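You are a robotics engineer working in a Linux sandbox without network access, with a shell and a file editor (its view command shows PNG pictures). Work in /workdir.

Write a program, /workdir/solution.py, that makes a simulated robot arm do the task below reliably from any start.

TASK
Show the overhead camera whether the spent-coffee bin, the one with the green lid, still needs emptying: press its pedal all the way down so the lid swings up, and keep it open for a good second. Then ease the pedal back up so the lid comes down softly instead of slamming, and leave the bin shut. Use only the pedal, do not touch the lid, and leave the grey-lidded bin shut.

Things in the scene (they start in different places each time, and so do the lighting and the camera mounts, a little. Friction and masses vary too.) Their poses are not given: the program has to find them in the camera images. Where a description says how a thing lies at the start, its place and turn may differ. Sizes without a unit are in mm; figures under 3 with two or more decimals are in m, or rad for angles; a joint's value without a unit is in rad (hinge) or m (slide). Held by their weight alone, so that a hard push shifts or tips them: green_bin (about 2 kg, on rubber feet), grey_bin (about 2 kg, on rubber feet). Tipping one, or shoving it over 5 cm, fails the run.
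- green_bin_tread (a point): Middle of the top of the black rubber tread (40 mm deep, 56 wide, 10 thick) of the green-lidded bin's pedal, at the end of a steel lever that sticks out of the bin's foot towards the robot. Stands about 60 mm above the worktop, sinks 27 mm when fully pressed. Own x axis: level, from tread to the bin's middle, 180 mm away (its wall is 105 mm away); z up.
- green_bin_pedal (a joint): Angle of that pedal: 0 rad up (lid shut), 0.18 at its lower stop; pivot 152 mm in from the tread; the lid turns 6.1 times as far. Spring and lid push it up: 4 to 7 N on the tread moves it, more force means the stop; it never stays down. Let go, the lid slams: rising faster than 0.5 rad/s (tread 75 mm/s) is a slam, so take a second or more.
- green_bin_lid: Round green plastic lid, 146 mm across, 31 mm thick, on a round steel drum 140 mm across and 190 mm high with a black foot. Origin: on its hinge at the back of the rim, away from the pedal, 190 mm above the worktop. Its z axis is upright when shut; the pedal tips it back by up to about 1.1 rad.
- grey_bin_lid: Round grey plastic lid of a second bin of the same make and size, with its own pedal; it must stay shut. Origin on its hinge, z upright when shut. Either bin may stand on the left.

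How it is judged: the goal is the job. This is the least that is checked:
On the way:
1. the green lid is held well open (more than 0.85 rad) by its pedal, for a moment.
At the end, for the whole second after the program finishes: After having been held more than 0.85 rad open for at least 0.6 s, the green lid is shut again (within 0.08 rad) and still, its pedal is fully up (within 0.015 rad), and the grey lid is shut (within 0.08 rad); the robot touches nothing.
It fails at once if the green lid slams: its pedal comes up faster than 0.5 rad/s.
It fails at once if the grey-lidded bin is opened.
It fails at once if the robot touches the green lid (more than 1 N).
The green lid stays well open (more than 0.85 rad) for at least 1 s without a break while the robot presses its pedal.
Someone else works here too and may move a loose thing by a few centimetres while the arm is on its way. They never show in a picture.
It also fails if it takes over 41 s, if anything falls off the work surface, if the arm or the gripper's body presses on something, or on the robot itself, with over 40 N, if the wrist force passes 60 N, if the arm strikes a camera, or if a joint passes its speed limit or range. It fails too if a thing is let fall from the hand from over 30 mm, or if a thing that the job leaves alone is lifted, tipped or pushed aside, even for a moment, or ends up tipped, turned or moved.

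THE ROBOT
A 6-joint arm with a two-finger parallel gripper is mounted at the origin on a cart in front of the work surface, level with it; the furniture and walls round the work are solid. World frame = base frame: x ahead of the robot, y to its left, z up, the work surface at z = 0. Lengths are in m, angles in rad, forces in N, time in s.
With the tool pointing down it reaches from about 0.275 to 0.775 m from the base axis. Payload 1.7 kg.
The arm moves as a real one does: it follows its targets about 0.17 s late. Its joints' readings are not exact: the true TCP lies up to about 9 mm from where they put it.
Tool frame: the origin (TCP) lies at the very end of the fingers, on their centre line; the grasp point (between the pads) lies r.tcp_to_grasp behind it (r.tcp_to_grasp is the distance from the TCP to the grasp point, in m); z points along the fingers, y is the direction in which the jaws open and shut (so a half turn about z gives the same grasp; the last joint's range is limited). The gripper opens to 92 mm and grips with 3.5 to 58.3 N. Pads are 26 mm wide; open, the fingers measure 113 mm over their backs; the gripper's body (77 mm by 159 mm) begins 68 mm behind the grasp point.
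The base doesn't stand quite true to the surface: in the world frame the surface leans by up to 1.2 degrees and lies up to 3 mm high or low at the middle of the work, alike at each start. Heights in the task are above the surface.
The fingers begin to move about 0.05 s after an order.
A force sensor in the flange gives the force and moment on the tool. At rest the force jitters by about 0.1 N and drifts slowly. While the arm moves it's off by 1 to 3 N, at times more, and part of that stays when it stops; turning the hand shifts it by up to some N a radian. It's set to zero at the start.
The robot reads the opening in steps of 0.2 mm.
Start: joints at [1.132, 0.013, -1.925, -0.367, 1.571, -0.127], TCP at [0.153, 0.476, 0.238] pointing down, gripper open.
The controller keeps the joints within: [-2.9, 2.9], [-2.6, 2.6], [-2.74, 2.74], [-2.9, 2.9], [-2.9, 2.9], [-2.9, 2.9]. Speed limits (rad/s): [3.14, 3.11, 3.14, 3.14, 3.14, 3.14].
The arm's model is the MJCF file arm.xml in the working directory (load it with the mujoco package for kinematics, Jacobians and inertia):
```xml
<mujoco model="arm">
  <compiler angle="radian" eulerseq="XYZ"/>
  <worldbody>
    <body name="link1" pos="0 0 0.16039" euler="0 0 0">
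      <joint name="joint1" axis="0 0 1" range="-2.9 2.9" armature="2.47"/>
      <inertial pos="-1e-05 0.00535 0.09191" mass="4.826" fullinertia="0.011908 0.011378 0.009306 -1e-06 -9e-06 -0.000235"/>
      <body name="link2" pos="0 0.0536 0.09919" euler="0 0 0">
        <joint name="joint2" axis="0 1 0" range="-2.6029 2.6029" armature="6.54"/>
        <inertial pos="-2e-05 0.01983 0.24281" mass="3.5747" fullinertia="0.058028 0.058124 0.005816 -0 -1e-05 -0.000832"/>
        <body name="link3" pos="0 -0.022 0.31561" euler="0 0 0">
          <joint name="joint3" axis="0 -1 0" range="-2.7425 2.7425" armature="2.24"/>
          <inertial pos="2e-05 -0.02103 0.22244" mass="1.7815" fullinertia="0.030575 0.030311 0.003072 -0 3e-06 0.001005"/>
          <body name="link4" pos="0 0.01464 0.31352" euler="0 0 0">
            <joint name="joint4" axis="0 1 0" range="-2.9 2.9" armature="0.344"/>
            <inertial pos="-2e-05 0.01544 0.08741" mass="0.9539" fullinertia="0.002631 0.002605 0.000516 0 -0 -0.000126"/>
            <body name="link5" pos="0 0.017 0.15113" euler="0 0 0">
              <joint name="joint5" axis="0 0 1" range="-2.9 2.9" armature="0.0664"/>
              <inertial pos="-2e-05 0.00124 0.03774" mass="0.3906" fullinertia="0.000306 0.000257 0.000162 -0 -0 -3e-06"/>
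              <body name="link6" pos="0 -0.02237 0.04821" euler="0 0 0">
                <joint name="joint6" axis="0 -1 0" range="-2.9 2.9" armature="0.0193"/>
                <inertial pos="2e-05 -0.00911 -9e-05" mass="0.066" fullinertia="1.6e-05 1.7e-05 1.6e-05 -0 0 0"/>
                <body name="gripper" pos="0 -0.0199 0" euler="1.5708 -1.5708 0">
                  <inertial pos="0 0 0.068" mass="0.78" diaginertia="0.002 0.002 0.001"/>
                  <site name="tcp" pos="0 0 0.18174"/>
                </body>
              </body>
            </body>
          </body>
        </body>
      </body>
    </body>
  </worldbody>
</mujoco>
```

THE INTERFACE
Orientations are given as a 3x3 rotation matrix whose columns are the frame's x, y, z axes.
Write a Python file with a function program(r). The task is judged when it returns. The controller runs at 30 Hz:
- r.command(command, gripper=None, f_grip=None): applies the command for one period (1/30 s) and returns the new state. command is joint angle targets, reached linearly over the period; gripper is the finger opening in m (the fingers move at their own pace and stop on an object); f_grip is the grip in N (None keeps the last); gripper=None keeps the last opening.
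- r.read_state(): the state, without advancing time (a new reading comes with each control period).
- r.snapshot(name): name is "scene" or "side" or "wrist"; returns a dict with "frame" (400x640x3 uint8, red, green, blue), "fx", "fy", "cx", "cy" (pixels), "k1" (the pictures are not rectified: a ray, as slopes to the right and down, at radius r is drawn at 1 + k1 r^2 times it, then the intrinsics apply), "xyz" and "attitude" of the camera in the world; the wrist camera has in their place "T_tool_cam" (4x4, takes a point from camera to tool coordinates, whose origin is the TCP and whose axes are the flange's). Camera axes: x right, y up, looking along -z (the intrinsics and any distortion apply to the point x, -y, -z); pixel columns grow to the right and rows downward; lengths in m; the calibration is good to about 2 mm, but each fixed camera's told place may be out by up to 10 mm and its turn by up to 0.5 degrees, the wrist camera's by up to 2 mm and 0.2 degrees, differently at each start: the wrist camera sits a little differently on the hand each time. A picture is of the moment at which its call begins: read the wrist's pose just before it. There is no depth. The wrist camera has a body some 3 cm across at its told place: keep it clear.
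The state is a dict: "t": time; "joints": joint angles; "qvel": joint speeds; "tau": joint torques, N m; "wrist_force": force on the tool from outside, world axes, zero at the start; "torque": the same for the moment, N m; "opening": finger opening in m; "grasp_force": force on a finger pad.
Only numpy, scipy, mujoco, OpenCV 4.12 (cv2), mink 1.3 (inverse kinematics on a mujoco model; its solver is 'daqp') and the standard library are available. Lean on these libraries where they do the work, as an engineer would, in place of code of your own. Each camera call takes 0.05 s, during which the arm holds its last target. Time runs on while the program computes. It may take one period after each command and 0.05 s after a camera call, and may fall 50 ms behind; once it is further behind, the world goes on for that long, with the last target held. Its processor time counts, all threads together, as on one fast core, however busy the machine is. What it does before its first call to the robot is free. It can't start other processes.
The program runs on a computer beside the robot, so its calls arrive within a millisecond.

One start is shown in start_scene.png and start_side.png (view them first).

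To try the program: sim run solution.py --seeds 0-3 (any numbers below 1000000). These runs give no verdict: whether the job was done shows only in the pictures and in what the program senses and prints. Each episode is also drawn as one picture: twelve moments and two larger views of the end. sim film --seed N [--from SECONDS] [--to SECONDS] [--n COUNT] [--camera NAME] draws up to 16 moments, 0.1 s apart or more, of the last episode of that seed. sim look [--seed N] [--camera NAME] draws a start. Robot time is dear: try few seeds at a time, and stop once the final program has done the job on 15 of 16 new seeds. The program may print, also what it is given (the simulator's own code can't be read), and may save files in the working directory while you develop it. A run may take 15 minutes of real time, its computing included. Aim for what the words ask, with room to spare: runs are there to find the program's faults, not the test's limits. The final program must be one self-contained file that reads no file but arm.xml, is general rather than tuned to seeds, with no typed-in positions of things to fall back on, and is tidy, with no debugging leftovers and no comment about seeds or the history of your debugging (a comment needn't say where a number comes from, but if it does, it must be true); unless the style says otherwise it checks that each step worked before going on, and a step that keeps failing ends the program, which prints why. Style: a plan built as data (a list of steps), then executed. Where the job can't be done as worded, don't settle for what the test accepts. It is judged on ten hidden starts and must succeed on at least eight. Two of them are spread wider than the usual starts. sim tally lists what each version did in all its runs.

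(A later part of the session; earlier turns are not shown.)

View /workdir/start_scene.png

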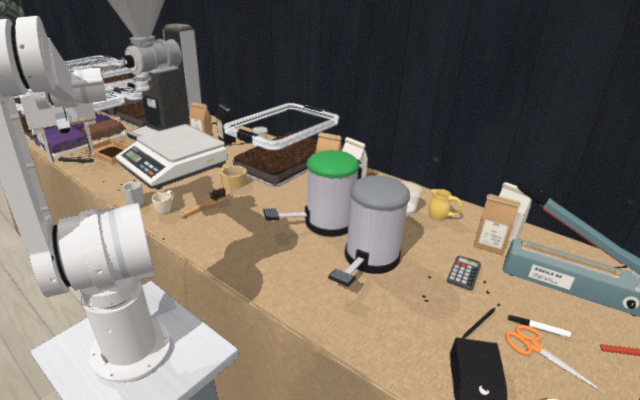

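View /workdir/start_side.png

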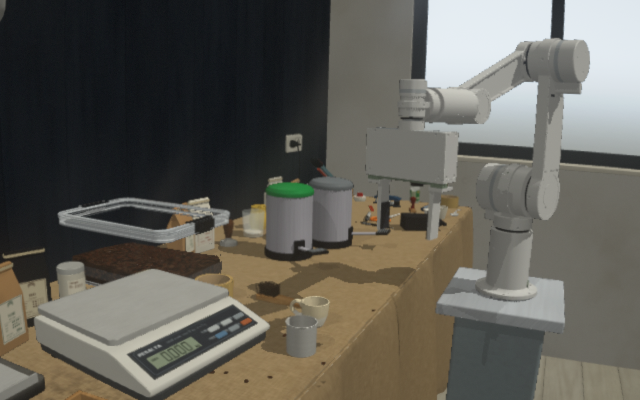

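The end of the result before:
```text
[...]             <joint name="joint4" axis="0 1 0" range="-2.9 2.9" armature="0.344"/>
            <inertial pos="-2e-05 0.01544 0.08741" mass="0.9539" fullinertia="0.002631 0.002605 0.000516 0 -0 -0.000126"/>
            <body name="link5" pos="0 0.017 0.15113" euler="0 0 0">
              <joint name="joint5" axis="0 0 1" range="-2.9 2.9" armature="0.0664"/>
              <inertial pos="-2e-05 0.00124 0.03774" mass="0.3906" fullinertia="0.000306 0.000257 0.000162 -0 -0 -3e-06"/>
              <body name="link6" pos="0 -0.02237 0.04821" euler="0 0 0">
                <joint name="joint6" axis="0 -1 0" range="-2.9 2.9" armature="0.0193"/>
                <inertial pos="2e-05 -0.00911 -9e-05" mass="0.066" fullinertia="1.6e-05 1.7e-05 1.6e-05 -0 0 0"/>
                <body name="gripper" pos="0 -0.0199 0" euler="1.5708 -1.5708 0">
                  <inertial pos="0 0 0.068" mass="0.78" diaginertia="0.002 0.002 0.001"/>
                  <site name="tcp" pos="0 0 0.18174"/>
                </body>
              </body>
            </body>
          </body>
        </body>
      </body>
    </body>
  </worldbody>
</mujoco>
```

```bash
cd /workdir; for s in 1 2 3 4 5 6; do sim look --seed $s; done; sim look --seed 1 --camera wrist; sim look --seed 1 --camera overhead; ls pics; sim tally
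```

```text
picture: /workdir/pics/look_1.png
picture: /workdir/pics/look_2.png
picture: /workdir/pics/look_3.png
picture: /workdir/pics/look_4.png
picture: /workdir/pics/look_5.png
picture: /workdir/pics/look_6.png
picture: /workdir/pics/look_7.png
look_1.png
look_2.png
look_3.png
look_4.png
look_5.png
look_6.png
look_7.png
no runs yet
refused: cameras: scene, side, wrist
```

```bash
cd /workdir; python -c "
import cv2,numpy as np
I=[cv2.imread(f'pics/look_{i}.png') for i in range(1,8)]
print([i.shape for i in I])
cv2.imwrite('m.png',np.vstack([np.hstack(I[0:2]),np.hstack(I[2:4]),np.hstack(I[4:6])]))"
```

View /workdir/m.png

View /workdir/pics/look_7.png

```text
[(400, 640, 3), (400, 640, 3), (400, 640, 3), (400, 640, 3), (400, 640, 3), (400, 640, 3), (400, 640, 3)]
```

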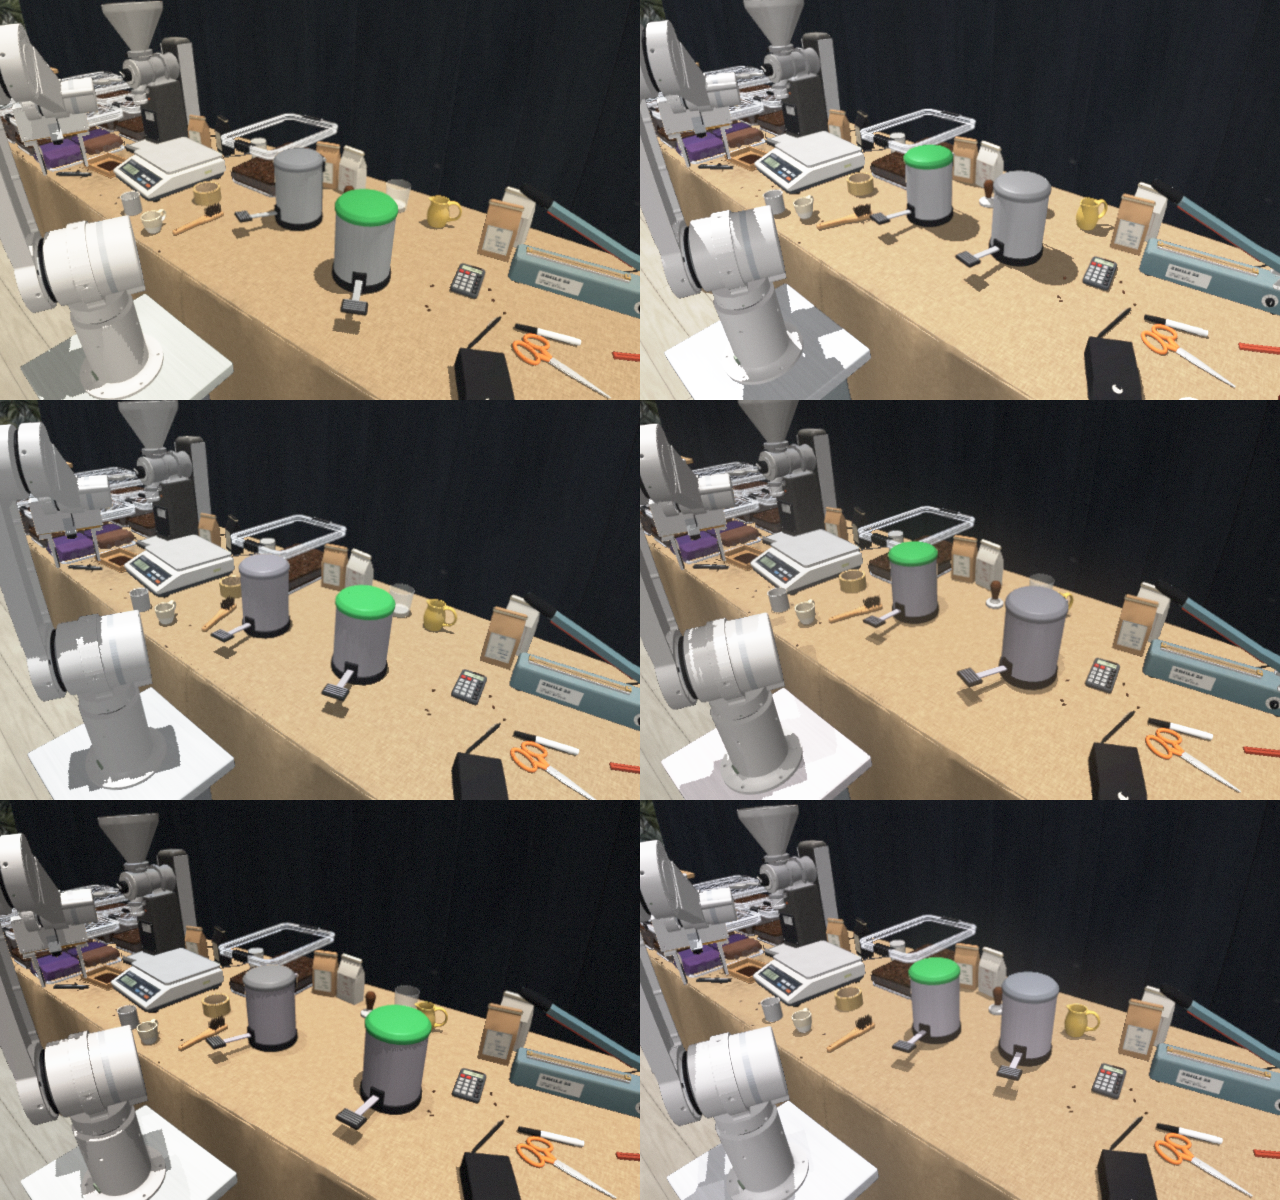

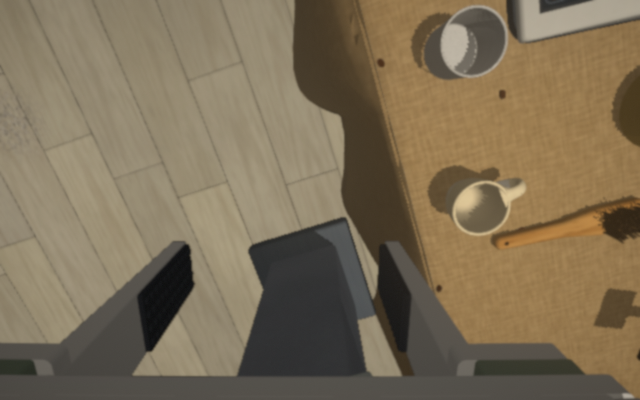

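```bash
cd /workdir; mkdir -p d; cat > probe.py <<'E'
import numpy as np, pickle, mujoco
def program(r):
    np.set_printoptions(precision=4,suppress=True)
    s=r.read_state(); print(s, r.tcp_to_grasp)
    o={}
    for n in ('scene','side','wrist'):
        o[n]=r.snapshot(n); print(n,{k:v for k,v in o[n].items() if k!='frame'})
    pickle.dump(o,open('d/probe.pkl','wb'))
    m=mujoco.MjModel.from_xml_path('arm.xml');d=mujoco.MjData(m);d.qpos[:]=s['joints'];mujoco.mj_forward(m,d)
    print(d.site_xpos,d.site_xmat.reshape(3,3), d.xpos)
E
sim run probe.py --seeds 5
```

```text
seed 5: ran (1.45 s)
  peaks (forces smoothed over 0.04 s; joint_speed as a share of its limit): {'wrist_N': 0.01, 'joint_speed': 0.0}
  printed:
    {'t': 0.0, 'joints': array([ 1.1322,  0.0133, -1.926 , -0.3672,  1.5708, -0.1268]), 'qvel': array([ 0.0004,  0.0022, -0.0011, -0.0017,  0.0007, -0.0004]), 'tau': array([  0.1042, -17.2266,  13.0576,  -3.1851,  -0.0746,   0.0301]), 'wrist_force': array([0., 0., 0.]), 'torque': array([-0.008 , -0.0028, -0.0007]), 'grasp_force': 0.0, 'opening': 0.09196} 0.0115
    scene {'fx': 398.8641718673951, 'fy': 398.8641718673951, 'cx': 309.00934965167215, 'cy': 200.9658513950893, 'k1': -0.09625594329885383, 'xyz': array([-0.1692, -0.5869,  0.6544]), 'attitude': array([[ 0.6178,  0.3658, -0.6961],
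           [-0.7863,  0.2936, -0.5436],
           [ 0.0055,  0.8832,  0.469 ]])}
    side {'fx': 527.1128801791655, 'fy': 527.1128801791655, 'cx': 322.59716552853774, 'cy': 201.0269201342781, 'k1': -0.16892717274378613, 'xyz': array([-0.057 ,  1.3726,  0.4189]), 'attitude': array([[-0.9225,  0.0537, -0.3822],
           [-0.3856, -0.1719,  0.9065],
           [-0.017 ,  0.9836,  0.1793]])}
    wrist {'fx': 353.76200550739856, 'fy': 353.76200550739856, 'cx': 315.4994800295573, 'cy': 203.5075464549284, 'k1': -0.016303379625083127, 'T_tool_cam': array([[ 0.0009,  0.962 ,  0.2729,  0.0771],
           [ 1.    , -0.0008, -0.0004,  0.0146],
           [-0.0001,  0.2729, -0.962 , -0.1615],
           [ 0.    ,  0.    ,  0.    ,  1.    ]])}
    [[0.1533 0.4757 0.238 ]] [[ 0.3067  0.9518 -0.0006]
     [ 0.9518 -0.3067 -0.0011]
     [-0.0013 -0.0002 -1.    ]] [[ 0.      0.      0.    ]
     [ 0.      0.      0.1604]
     [-0.0485  0.0228  0.2596]
     [-0.0268  0.0172  0.5752]
     [ 0.0841  0.2882  0.4622]
     [ 0.1329  0.4323  0.462 ]
     [ 0.1534  0.4759  0.4396]
     [ 0.1534  0.4759  0.4197]]
1 run
```

```bash
cd /workdir; cat > t0.py <<'E'
import numpy as np,pickle,cv2
o=pickle.load(open('d/probe.pkl','rb'))['scene']
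def bp(u,v,z):
    K=np.array([[o['fx'],0,o['cx']],[0,o['fy'],o['cy']],[0,0,1]])
    p=cv2.undistortPoints(np.array([[[u,v]]],float),K,np.array([o['k1'],0,0,0]))[0,0]
    d=o['attitude']@[p[0],-p[1],-1]; return (o['xyz']+d*(z-o['xyz'][2])/d[2])[:2]
for t,l in [((351,317),(398,220)),((216,242),(270,174)),((354,306),(366,203)),((243,215),(299,158)),((328,275),(396,200)),((223,235),(264,165)),((369,271),(389,185))]:
    a=bp(*t,.06);b=bp(*l,.215);print(a.round(3),b.round(3),np.linalg.norm(a).round(3),np.linalg.norm(b-a).round(3),np.arctan2(*(b-a)[::-1]).round(2),np.arctan2(*a[::-1]).round(2))
P=pickle.load(open('d/probe.pkl','rb'))
a=cv2.resize(P['scene']['frame'][150:350,170:470,::-1],None,fx=4,fy=4,interpolation=cv2.INTER_CUBIC)
b=cv2.resize(P['side']['frame'][60:290,240:540,::-1],None,fx=4,fy=4,interpolation=cv2.INTER_CUBIC)
cv2.imwrite('m.png',np.vstack([a,b]))
E
python t0.py
```

View /workdir/m.png

```text
[ 0.365 -0.282] [ 0.534 -0.283] 0.461 0.169 -0.01 -0.66
[0.374 0.151] [0.539 0.1  ] 0.403 0.173 -0.3 0.38
[ 0.397 -0.269] [ 0.558 -0.188] 0.479 0.181 0.47 -0.6
[0.519 0.2  ] [0.677 0.112] 0.557 0.18 -0.51 0.37
[ 0.448 -0.163] [ 0.616 -0.236] 0.477 0.183 -0.41 -0.35
[0.409 0.163] [0.574 0.156] 0.44 0.165 -0.04 0.38
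[ 0.521 -0.232] [ 0.679 -0.183] 0.57 0.165 0.3 -0.42
```

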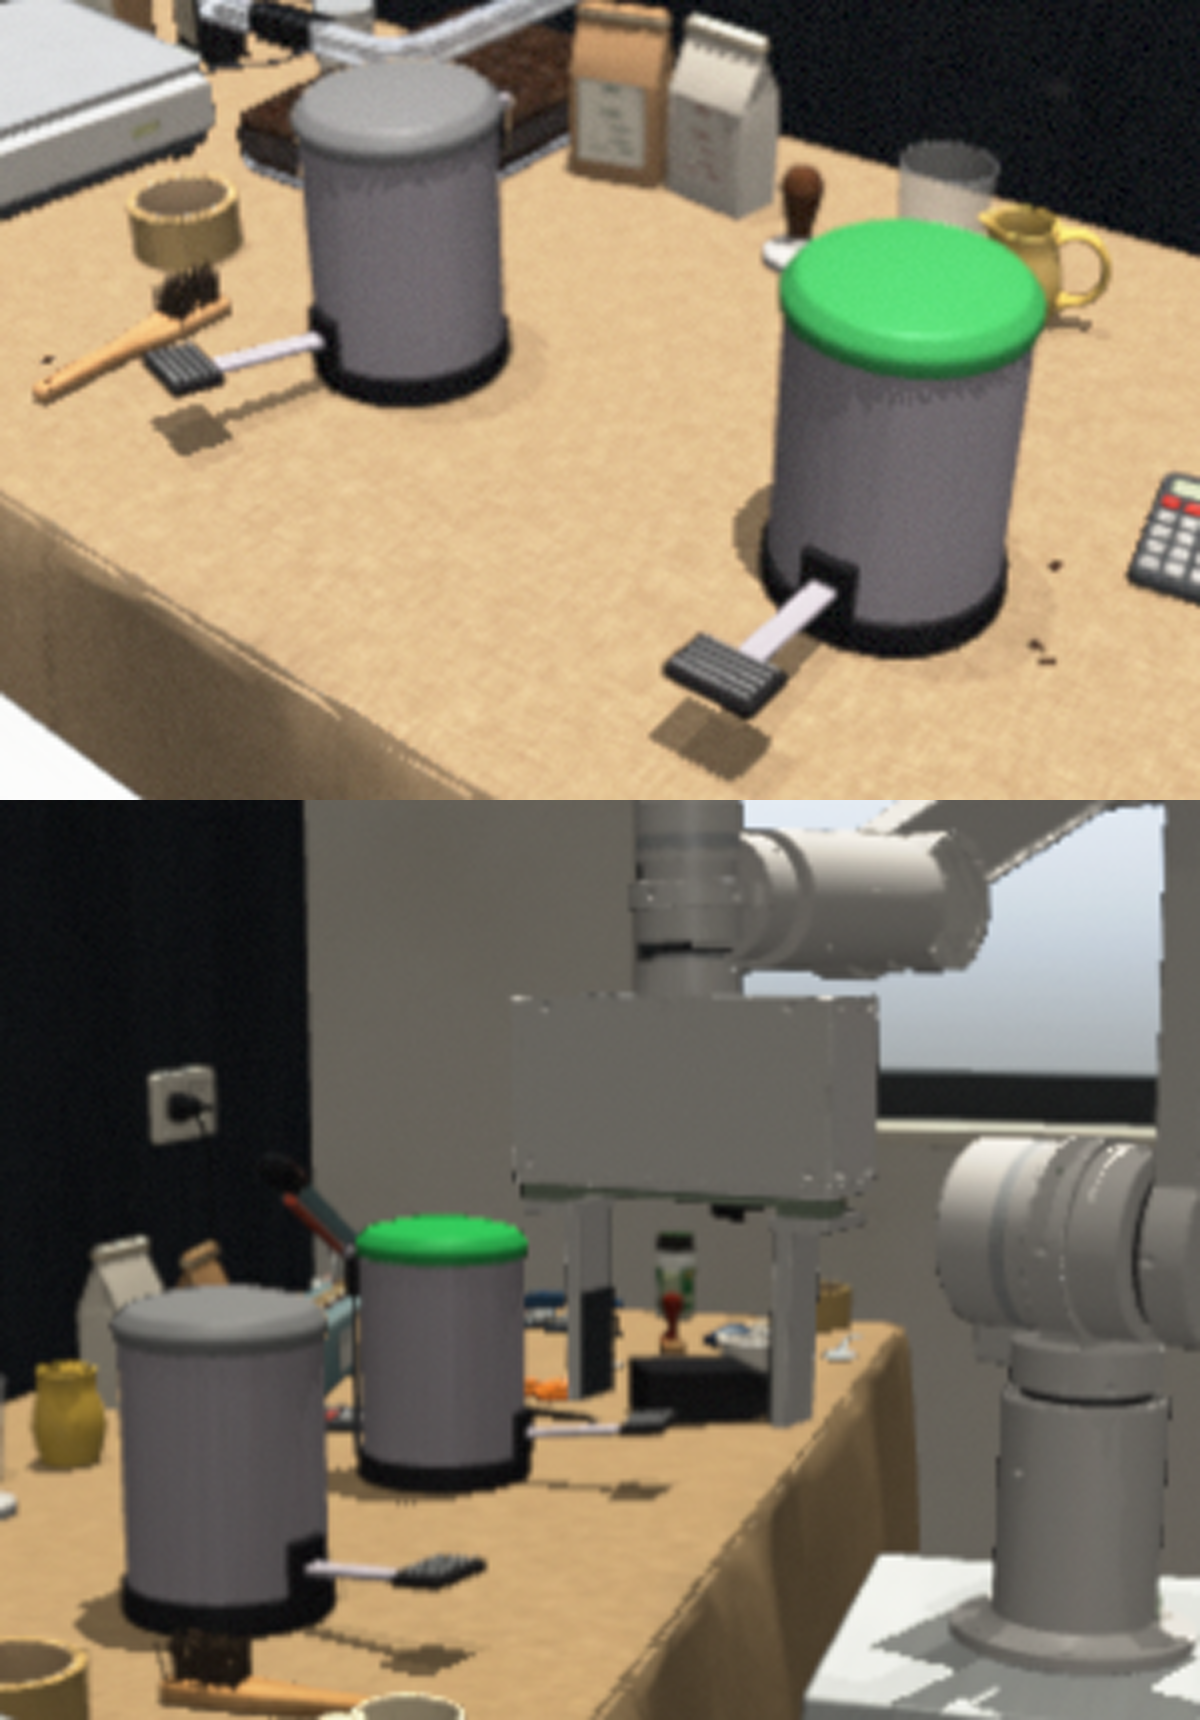

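```bash
cd /workdir; for i in 1 2 3 4 5 6; do cp pics/look_$i.png d/scene_$i.png; done; for s in 0 $(seq 7 35); do p=$(sim look --seed $s | awk '{print $2}'); cp $p d/scene_$s.png; done; ls d | wc -l
cat > base.py <<'E'
"""Open the green-lidded pedal bin by its pedal, hold it open, and let it shut softly."""
from dataclasses import dataclass

import cv2
import mink
import mujoco
import numpy as np
from scipy.optimize import least_squares
from scipy.spatial.transform import Rotation

DT = 1 / 30

# The bins.
LID_RADIUS, LID_BOTTOM, LID_TOP = 0.073, 0.190, 0.221
DRUM_RADIUS, FOOT_RADIUS = 0.070, 0.075
TREAD_DEPTH, TREAD_WIDTH, TREAD_HEIGHT = 0.040, 0.056, 0.060
TREAD_TO_MIDDLE = 0.180


class StepFailed(Exception):
    """A step did not have the effect that it was meant to have."""


def direction(angle):
    return np.stack([np.cos(angle), np.sin(angle)], axis=-1)


def bearing(vector):
    return float(np.arctan2(vector[1], vector[0]))


def wrap(angle):
    return (angle + np.pi) % (2 * np.pi) - np.pi


def grid(*axes):
    """All combinations of the given values, one per row."""
    return np.stack(np.meshgrid(*axes, indexing="ij"), axis=-1).reshape(-1, len(axes))


def ring(radius, angles, heights):
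    a, z = grid(angles, heights).T
    return np.column_stack([radius * direction(a), z])


def placed(points, poses):
    """Model points (n, 3) put at each of the poses (m, 3: x, y, heading): (m, n, 3)."""
    x, y, heading = np.atleast_2d(poses).T[:, :, None]
    c, s = np.cos(heading), np.sin(heading)
    px, py, pz = points.T
    return np.stack([x + c * px - s * py, y + s * px + c * py, pz + 0 * x], axis=-1)


def ramp(value, zero_at, one_at):
    return np.clip((value - zero_at) / (one_at - zero_at), 0, 1)


class View:
    """One picture, its camera's geometry, and per-pixel colour classes from 0 to 1."""

    def __init__(self, shot, tool_pose=None):
        if "T_tool_cam" in shot:
            pose = tool_pose @ shot["T_tool_cam"]
            self.origin, attitude = pose[:3, 3], pose[:3, :3]
        else:
            self.origin, attitude = np.asarray(shot["xyz"]), np.asarray(shot["attitude"])
        self.axes = attitude * [1, -1, -1]
        self.focal = np.array([shot["fx"], shot["fy"]])
        self.centre = np.array([shot["cx"], shot["cy"]])
        self.k1 = shot["k1"]
        red, green, blue = cv2.split(cv2.GaussianBlur(shot["frame"].astype(np.float32), (0, 0), 0.7))
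        self.green = ramp((green - np.maximum(red, blue)) / (green + 20), 0.12, 0.28)
        self.wood = ramp((red - blue) / (red + blue + 20), 0.08, 0.16) * (1 - self.green)
        neutral = 1 - self.wood - self.green
        shade = red / np.percentile(red[self.wood > 0.5], 70)
        self.black = neutral * ramp(shade, 0.55, 0.35)
        self.steel = neutral * ramp(shade, 0.25, 0.45)

    def project(self, points):
        local = (points - self.origin) @ self.axes
        slopes = local[..., :2] / np.maximum(local[..., 2:], 1e-3)
        r2 = np.minimum((slopes ** 2).sum(axis=-1, keepdims=True), 1.5)
        return slopes * (1 + self.k1 * r2) * self.focal + self.centre

    def on_plane(self, pixel, height):
        """Where the ray of a pixel meets a level plane."""
        drawn = ((pixel - self.centre) / self.focal).reshape(1, 1, 2)
        slopes = cv2.undistortPoints(drawn, np.eye(3), np.array([self.k1, 0, 0, 0])).ravel()
        ray = self.axes @ [*slopes, 1]
        return self.origin + ray * (height - self.origin[2]) / ray[2]

    def sample(self, layer, points):
        """A layer's values at world points (m, n, 3); zero outside the picture."""
        u, v = np.moveaxis(self.project(points), -1, 0)
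        return map_coordinates(layer, [v, u], order=1)

    def share(self, layer, points, poses):
        """For each pose, the mean of a layer over the model points put there."""
        return self.sample(layer, placed(points, poses)).mean(axis=1)

from scipy.ndimage import map_coordinates

def find_green_lid(view):
    """Middle (x, y) of the shut green lid: the green patch that best fits its outline."""
    count, labels, stats, centroids = cv2.connectedComponentsWithStats((view.green > 0.5).astype(np.uint8))
    angles = np.linspace(0, 2 * np.pi, 32, endpoint=False)
    hull = np.vstack([ring(LID_RADIUS, angles, [LID_BOTTOM, LID_BOTTOM + 0.012]),
                      ring(0.7 * LID_RADIUS, angles, [LID_TOP])])
    best, best_overlap = None, 0.5
    for label in range(1, count):
        if stats[label, cv2.CC_STAT_AREA] < 100:
            continue
        middle = view.on_plane(centroids[label], (LID_BOTTOM + LID_TOP) / 2)[:2]
        outline = cv2.convexHull(view.project(hull + [*middle, 0]).round().astype(np.int32))
        expected = cv2.fillConvexPoly(np.zeros(labels.shape, np.uint8), outline, 1) > 0
        patch = labels == label
        overlap = (patch & expected).sum() / (patch | expected).sum()
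        if overlap > best_overlap:
            best, best_overlap = middle, overlap
    print('lid',round(best_overlap,2),end=' ')
    return best


def find_grey_bin(view, green_middle):
    """Middle (x, y) of the other bin: a grey cylinder on a black foot, near the green one."""
    spots = green_middle + grid(np.arange(-0.3, 0.3, 0.008), np.arange(-0.6, 0.6, 0.008))
    spots = spots[np.linalg.norm(spots - green_middle, axis=1) > 2 * FOOT_RADIUS]
    to_camera = view.origin[:2] - spots
    poses = np.column_stack([spots, np.arctan2(to_camera[:, 1], to_camera[:, 0])])
    front, around = np.linspace(-1.2, 1.2, 7), np.linspace(0, 2 * np.pi, 10, endpoint=False)
    lid = view.share(view.steel, ring(0.85 * LID_RADIUS, around, [LID_TOP - 0.01]), poses)
    poses, lid = poses[lid > 0.7], lid[lid > 0.7]
    if not len(poses):
        return None
    body = view.share(view.steel + view.green, ring(DRUM_RADIUS, front, [0.07, 0.11, 0.16]), poses)
    foot = view.share(view.black, ring(FOOT_RADIUS, front, [0.012]), poses)
    beyond = view.share(view.steel, ring(1.25 * LID_RADIUS, np.pi + 1.3 * front, [LID_TOP - 0.005]), poses)
    score = (lid + body + foot + 1 - beyond) / 4
    print('grey',score.max().round(2),end=' ')
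    return poses[score.argmax(), :2] if score.max() > 0.65 else None


def pedal_score(view, poses):
    """How much (0 to 1) a pedal seems to have its tread at each pose."""
    tread = grid(np.linspace(-0.016, 0.016, 4), np.linspace(-0.024, 0.024, 5), [TREAD_HEIGHT])
    lever = grid(np.linspace(0.035, 0.085, 6), [0], [TREAD_HEIGHT - 0.008])
    beside = np.vstack([grid([-0.015, 0, 0.015], [-0.04, 0.04], [TREAD_HEIGHT - 0.005]),
                        grid([-0.032], [-0.02, 0, 0.02], [TREAD_HEIGHT - 0.005]),
                        grid([0.035, 0.055], [-0.024, 0.024], [TREAD_HEIGHT - 0.008])])
    return (2 * view.share(view.black, tread, poses) + view.share(view.steel, lever, poses)
            + view.share(view.wood, beside, poses)) / 4


def find_pedal(view, middle, slack):
    """Rough pose (x, y, heading) of the tread of the bin whose middle is within slack of the given one."""
    offsets = np.arange(-slack, slack + 1e-6, 0.006)
    poses = grid(middle[0] + offsets, middle[1] + offsets, bearing(middle) + np.arange(-1.5, 1.5, 0.04))
    poses[:, :2] -= TREAD_TO_MIDDLE * direction(poses[:, 2])
    score = pedal_score(view, poses)
    print('pedal',score.max().round(2),end=' ')
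    return poses[score.argmax()] if score.max() > 0.7 else None
E
cat > t1.py <<'E'
from base import *
import pickle,time
o=pickle.load(open('d/probe.pkl','rb'))['scene']
T=[]
for s in range(36):
    im=cv2.imread(f'd/scene_{s}.png'); o['frame']=im[...,::-1].copy(); t=time.time(); v=View(o)
    print(s,end=' ');g=find_green_lid(v);y=find_grey_bin(v,g);p=find_pedal(v,g,0.018)
    print(g.round(2),y.round(2) if y is not None else y,p.round(2) if p is not None else p,round(time.time()-t,2), np.linalg.norm(y-p[:2]).round(3) if y is not None and p is not None else '')
    im=cv2.resize(im,None,fx=1.25,fy=1.25)
    def dr(P,c): cv2.polylines(im,[(v.project(P)*1.25).round().astype(np.int32)],True,c)
    a=np.linspace(0,6.28,30)
    dr(ring(.073,a,[.205])+[*g,0],(0,0,255))
    if y is not None: dr(ring(.073,a,[.205])+[*y,0],(255,0,0))
    if p is not None: dr(placed(np.array([[.02,0,.06],[.02,.028,.06],[-.02,.028,.06],[-.02,-.028,.06],[.02,-.028,.06],[.02,0,.06],[.1,0,.052]]),p)[0],(0,0,255))
    T.append(im[160:420,220:540])
cv2.imwrite('m.png',np.vstack([np.hstack(T[i:i+6]) for i in range(0,36,6)]))
E
python t1.py
```

View /workdir/m.png

```text
37
0 lid 0.79 grey 0.93 pedal 0.68 [0.68 0.11] [ 0.73 -0.24] None 0.05 
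1 lid 0.78 grey 0.88 pedal 0.73 [ 0.55 -0.19] [0.7  0.14] [ 0.4  -0.27  0.49] 0.04 0.509
2 lid 0.79 grey 0.89 pedal 0.74 [0.68 0.16] [ 0.7  -0.15] [0.57 0.06 0.73] 0.04 0.246
3 lid 0.77 grey 0.82 pedal 0.69 [ 0.58 -0.17] [0.6  0.19] None 0.04 
4 lid 0.79 grey 0.85 pedal 0.65 [0.67 0.22] [ 0.64 -0.22] None 0.04 
5 lid 0.77 grey 0.82 pedal 0.73 [ 0.53 -0.28] [0.56 0.12] [ 0.37 -0.28 -0.07] 0.04 0.452
6 lid 0.78 grey 0.83 pedal 0.65 [0.61 0.08] [ 0.71 -0.17] None 0.06 
7 lid 0.77 grey 0.75 pedal 0.65 [ 0.55 -0.24] [0.73 0.14] None 0.05 
8 lid 0.77 grey 0.74 pedal 0.57 [0.62 0.08] [ 0.68 -0.2 ] None 0.05 
9 lid 0.78 grey 0.87 pedal 0.7 [ 0.63 -0.2 ] [0.62 0.18] None 0.03 
10 lid 0.79 grey 0.87 pedal 0.56 [0.64 0.09] [ 0.63 -0.26] None 0.04 
11 lid 0.78 grey 0.75 pedal 0.71 [0.65 0.13] [ 0.56 -0.08] [ 0.5   0.24 -0.63] 0.05 0.324
12 lid 0.79 grey 0.76 pedal 0.8 [ 0.7  -0.15] [0.62 0.32] [ 0.51 -0.11 -0.27] 0.04 0.444
13 lid 0.79 grey 0.87 pedal 0.71 [ 0.69 -0.07] [0.77 0.18] [ 0.5  -0.11  0.07] 0.05 0.392
14 lid 0.77 grey 0.79 pedal 0.55 [ 0.57 -0.13] [0.61 0.18] None 0.05 
15 lid 0.79 grey 0.95 pedal 0.74 [0.63 0.1 ] [ 0.66 -0.25] [ 0.48  0.21 -0.58] 0.04 0.49
16 lid 0.77 grey 0.85 pedal 0.68 [ 0.6  -0.13] [0.67 0.07] None 0.04 
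17 lid 0.8 grey 0.9 pedal 0.71 [0.68 0.12] [ 0.55 -0.29] [ 0.5   0.12 -0.04] 0.04 0.407
18 lid 0.77 grey 0.77 pedal 0.57 [ 0.6 -0.2] [0.64 0.2 ] None 0.04 
19 lid 0.76 grey 0.77 pedal 0.76 [ 0.54 -0.29] [0.59 0.22] [ 0.38 -0.24 -0.32] 0.04 0.508
20 lid 0.78 grey 0.93 pedal 0.75 [ 0.6  -0.19] [0.64 0.07] [ 0.41 -0.17 -0.13] 0.04 0.326
21 lid 0.79 grey 0.87 pedal 0.68 [0.68 0.02] [ 0.64 -0.16] None 0.05 
22 lid 0.77 grey 0.78 pedal 0.56 [ 0.57 -0.25] [0.67 0.01] None 0.04 
23 lid 0.79 grey 0.8 pedal 0.69 [0.73 0.05] [ 0.64 -0.15] None 0.04 
24 lid 0.78 grey 0.84 pedal 0.72 [ 0.58 -0.13] [0.56 0.23] [ 0.41 -0.15  0.  ] 0.04 0.409
25 lid 0.74 grey 0.87 pedal 0.82 [0.58 0.1 ] [ 0.51 -0.33] [ 0.42  0.13 -0.25] 0.04 0.472
26 lid 0.78 grey 0.89 pedal 0.69 [0.62 0.12] [ 0.66 -0.17] None 0.04 
27 lid 0.79 grey 0.83 pedal 0.68 [ 0.67 -0.19] [0.69 0.23] None 0.05 
28 lid 0.79 grey 0.78 pedal 0.58 [0.6  0.11] [ 0.66 -0.09] None 0.06 
29 lid 0.78 grey 0.8 pedal 0.7 [0.62 0.14] [ 0.66 -0.15] None 0.06 
30 lid 0.8 grey 0.93 pedal 0.7 [0.66 0.13] [ 0.68 -0.2 ] [0.55 0.02 0.77] 0.06 0.257
31 lid 0.78 grey 0.83 pedal 0.63 [ 0.6  -0.12] [0.64 0.07] None 0.06 
32 lid 0.79 grey 0.88 pedal 0.77 [ 0.66 -0.2 ] [0.67 0.04] [ 0.48 -0.2  -0.03] 0.06 0.308
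33 lid 0.78 grey 0.88 pedal 0.67 [ 0.71 -0.17] [0.64 0.05] None 0.06 
34 lid 0.78 grey 0.69 pedal 0.61 [0.62 0.21] [ 0.64 -0.2 ] None 0.06 
35 lid 0.79 grey 0.88 pedal 0.7 [ 0.7  -0.16] [0.61 0.02] [ 0.57 -0.24  0.6 ] 0.06 0.263
```

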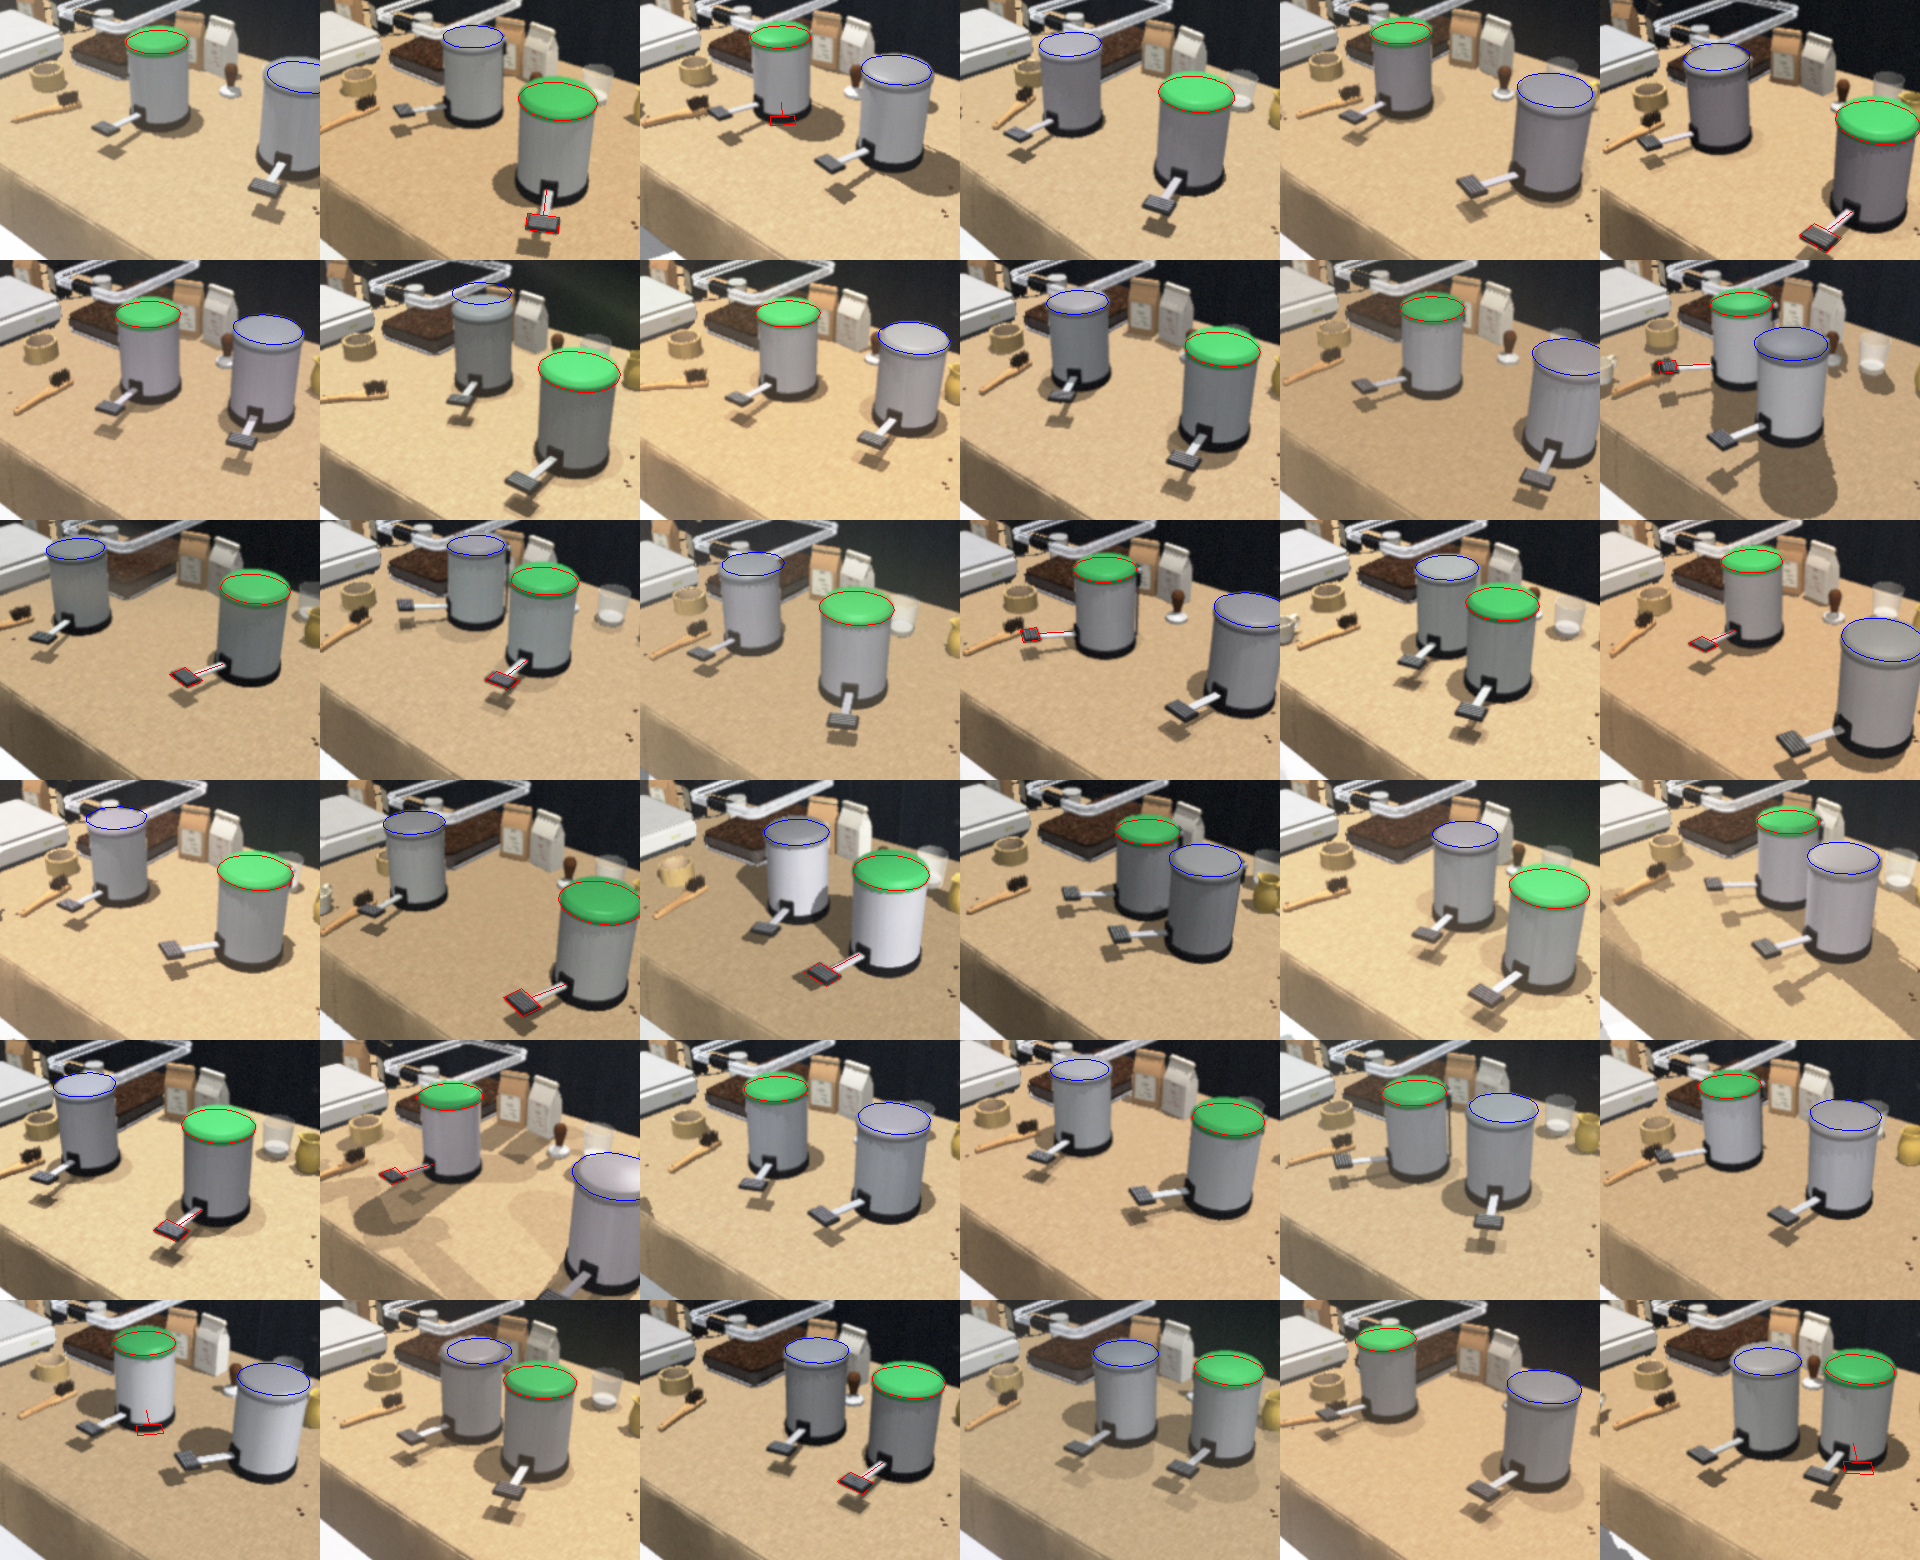

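```bash
cd /workdir; cat > arm_part.py <<'E'

def pointing_down(position, yaw):
    """Tool pose with the fingers down and the camera's side of the hand facing the given bearing."""
    c, s = np.cos(yaw), np.sin(yaw)
    pose = np.eye(4)
    pose[:3, :3] = [[c, s, 0], [s, -c, 0], [0, 0, -1]]
    pose[:3, 3] = position
    return pose


def ease(s):
    return s ** 3 * (10 - 15 * s + 6 * s ** 2)


class Arm:
    """Moves the downward-pointing tool and takes pictures."""

    def __init__(self, robot):
        self.robot = robot
        model = mujoco.MjModel.from_xml_path("arm.xml")
        self.measured, self.commanded = mink.Configuration(model), mink.Configuration(model)
        self.task = mink.FrameTask("tcp", "site", position_cost=1.0, orientation_cost=0.3)
        self.limits = [mink.ConfigurationLimit(model)]
        self.state = robot.read_state()
        self.commanded.update(self.state["joints"])
        pose = self.pose()
        self.target, self.yaw = pose[:3, 3], bearing(pose[:, 0])

    def pose(self):
        self.measured.update(self.robot.read_state()["joints"])
        return self.measured.get_transform_frame_to_world("tcp", "site").as_matrix()

    def look(self, camera):
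        pose = self.pose()
        shot = self.robot.snapshot(camera)
        LOG.append((camera, shot, pose))
        return View(shot, pose)

    def step(self, position, yaw, gripper=None):
        self.task.set_target(mink.SE3.from_matrix(pointing_down(position, yaw)))
        for _ in range(10):
            velocity = mink.solve_ik(self.commanded, [self.task], 1.0, "daqp", damping=1e-8, limits=self.limits)
            self.commanded.integrate_inplace(velocity, 1.0)
            if np.linalg.norm(self.task.compute_error(self.commanded)) < 1e-5:
                break
        else:
            raise StepFailed(f"the arm cannot reach {np.round(position, 3)}")
        self.target, self.yaw = np.array(position), yaw
        self.state = self.robot.command(self.commanded.q, gripper=gripper)

    def hold(self, seconds, gripper=None):
        for _ in range(round(seconds / DT)):
            self.step(self.target, self.yaw, gripper)

    def swing(self, position, yaw, seconds):
        a=np.array([np.hypot(*self.target[:2]),bearing(self.target),self.target[2],self.yaw])
        b=np.array([np.hypot(*position[:2]),bearing(position),position[2],yaw])
        n=round(seconds/DT)
        for k in range(1,n+1):
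            p=a+(b-a)*ease(k/n); self.step([*(p[0]*direction(p[1])),p[2]],p[3])
E
python - <<'E'
b=open('base.py').read()
old=b[b.index("        self.wood = ramp"):b.index("    def project")]
new='''        floor = np.percentile(green[::4, ::4], 0.5)
        warmth = (red - blue) / np.maximum(red + blue - floor, 20)
        woody = warmth > 0.1
        self.wood = ramp(warmth / np.median(warmth[woody]), 0.35, 0.65) * (1 - self.green)
        neutral = 1 - self.wood - self.green
        shade = (green - floor) / (np.percentile(green[woody], 70) - floor)
        self.black = neutral * ramp(shade, 0.75, 0.45)
        self.steel = neutral * ramp(shade, 0.2, 0.4)

'''
b=b.replace(old,new); open('base.py','w').write(b)
open('probe.py','w').write(b+open('arm_part.py').read()+'''
import pickle
LOG=[]
def program(r):
    LOG.clear()
    try:
        a=Arm(r); v=a.look('scene'); a.look('side'); g=find_green_lid(v)
        a.swing([*a.target[:2],0.35],a.yaw,0.8)
        b=bearing(g); a.swing([*(min(np.hypot(*g)-0.11,0.68)*direction(b)),0.35],b,2.2); a.hold(0.4)
        w=a.look('wrist'); p=find_pedal(w,g,0.048); print(g,p)
        if p is None: return
        rb=bearing(p); yaw=rb+np.clip(wrap(p[2]+np.pi-rb),-2.55,2.55)
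        a.swing([*p[:2],0.27],yaw,2.3); a.hold(.3); a.look('wrist')
        a.swing([*p[:2],0.16],yaw,1); a.hold(.3); a.look('wrist'); a.hold(.9,0.); print(a.state); a.look('wrist');a.look('scene');a.look('side')
    finally:
        pickle.dump(LOG,open('d/log_%d.pkl'%(abs(LOG[0][1]['xyz'][0])*1e6),'wb'))
''')
E
for s in 10 11 14 25; do sim run probe.py --seeds $s; done
python - <<'E'
import glob,pickle,cv2,numpy as np,os
R=[]
for f in sorted(glob.glob('/workdir/d/log_*'),key=os.path.getmtime):
    L=[s['frame'][...,::-1] for c,s,p in pickle.load(open(f,'rb')) if c=='wrist']
    L=(L+[L[0]*0]*4)[:4]; R.append(np.hstack([L[0],L[2],L[3]]))
cv2.imwrite('/workdir/m.png',np.vstack(R))
E
```

View /workdir/m.png

```text
seed 10: ran (9.98 s, 0.08 s of it while the program computed)
  peaks (forces smoothed over 0.04 s; joint_speed as a share of its limit): {'wrist_N': 0.89, 'joint_speed': 0.65}
  printed:
    lid 0.78 pedal 0.84 [0.60507933 0.05306159] [ 0.43272621  0.09296924 -0.29253015]
    {'t': 8.5333, 'joints': array([ 0.06827343, -0.03133251, -2.25727418, -0.65515851,  1.5708119 ,
           -2.69340686]), 'qvel': array([-0.00022881,  0.00038012,  0.00031714,  0.00091955,  0.0024054 ,
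            0.00068571]), 'tau': array([ 5.04769714, -3.33822692,  8.84859086, -4.57498104, -0.0199224 ,
           -0.38418356]), 'wrist_force': array([ 0.53052795, -2.51464646,  0.45930107]), 'torque': array([ 0.03897052,  0.01437108, -0.08895137]), 'grasp_force': 0.0, 'opening': 0.000484}
seed 10 drawn, picture: /workdir/pics/film_2_10.png
1 run
seed 11: ran (9.96 s, 0.06 s of it while the program computed)
  peaks (forces smoothed over 0.04 s; joint_speed as a share of its limit): {'wrist_N': 0.9, 'joint_speed': 0.53}
  printed:
    lid 0.76 pedal 0.83 [0.57031462 0.09680545] [ 0.45897024  0.20619615 -0.61186212]
    {'t': 8.5083, 'joints': array([ 0.29622131,  0.15427787, -2.05728138, -0.64080206,  1.57079484,
           -2.23353566]), 'qvel': array([ 6.35298365e-04, -8.94715034e-05,  1.57686959e-03, -1.95564660e-03,
           -2.43396124e-04, -4.80186790e-04]), 'tau': array([ 5.20821688, -7.04414717,  9.05105988, -4.47067216,  0.05820477,
           -0.33770687]), 'wrist_force': array([ 2.53968215, -0.06439403,  0.15196191]), 'torque': array([-0.00998785,  0.02056138, -0.00490847]), 'grasp_force': 0.0, 'opening': 0.000484}
seed 11 drawn, picture: /workdir/pics/film_3_11.png
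1 run
seed 14: ran (4.95 s, 0.1 s of it while the program computed)
  peaks (forces smoothed over 0.04 s; joint_speed as a share of its limit): {'wrist_N': 0.9, 'joint_speed': 0.4}
  printed:
    lid 0.77 pedal 0.69 [ 0.57139334 -0.13202102] None
seed 14 drawn, picture: /workdir/pics/film_4_14.png
1 run
seed 25: ran (9.98 s, 0.08 s of it while the program computed)
  peaks (forces smoothed over 0.04 s; joint_speed as a share of its limit): {'wrist_N': 0.9, 'joint_speed': 0.65}
  printed:
    lid 0.76 pedal 0.91 [0.56227816 0.09460753] [ 0.41497449  0.14364631 -0.17330386]
    {'t': 8.5333, 'joints': array([ 0.18878314, -0.04277538, -2.26817033, -0.65461547,  1.57081038,
           -2.69456323]), 'qvel': array([-0.00016313, -0.00026915,  0.00014767, -0.00077926,  0.00037551,
            0.00040161]), 'tau': array([ 4.96986155, -2.90809548,  8.89582538, -4.36701456, -0.03519794,
           -0.39654591]), 'wrist_force': array([0.14863014, 0.73118261, 1.22322936]), 'torque': array([-0.00394931,  0.01153753,  0.00339857]), 'grasp_force': 0.0, 'opening': 0.000484}
seed 25 drawn, picture: /workdir/pics/film_5_25.png
1 run
```

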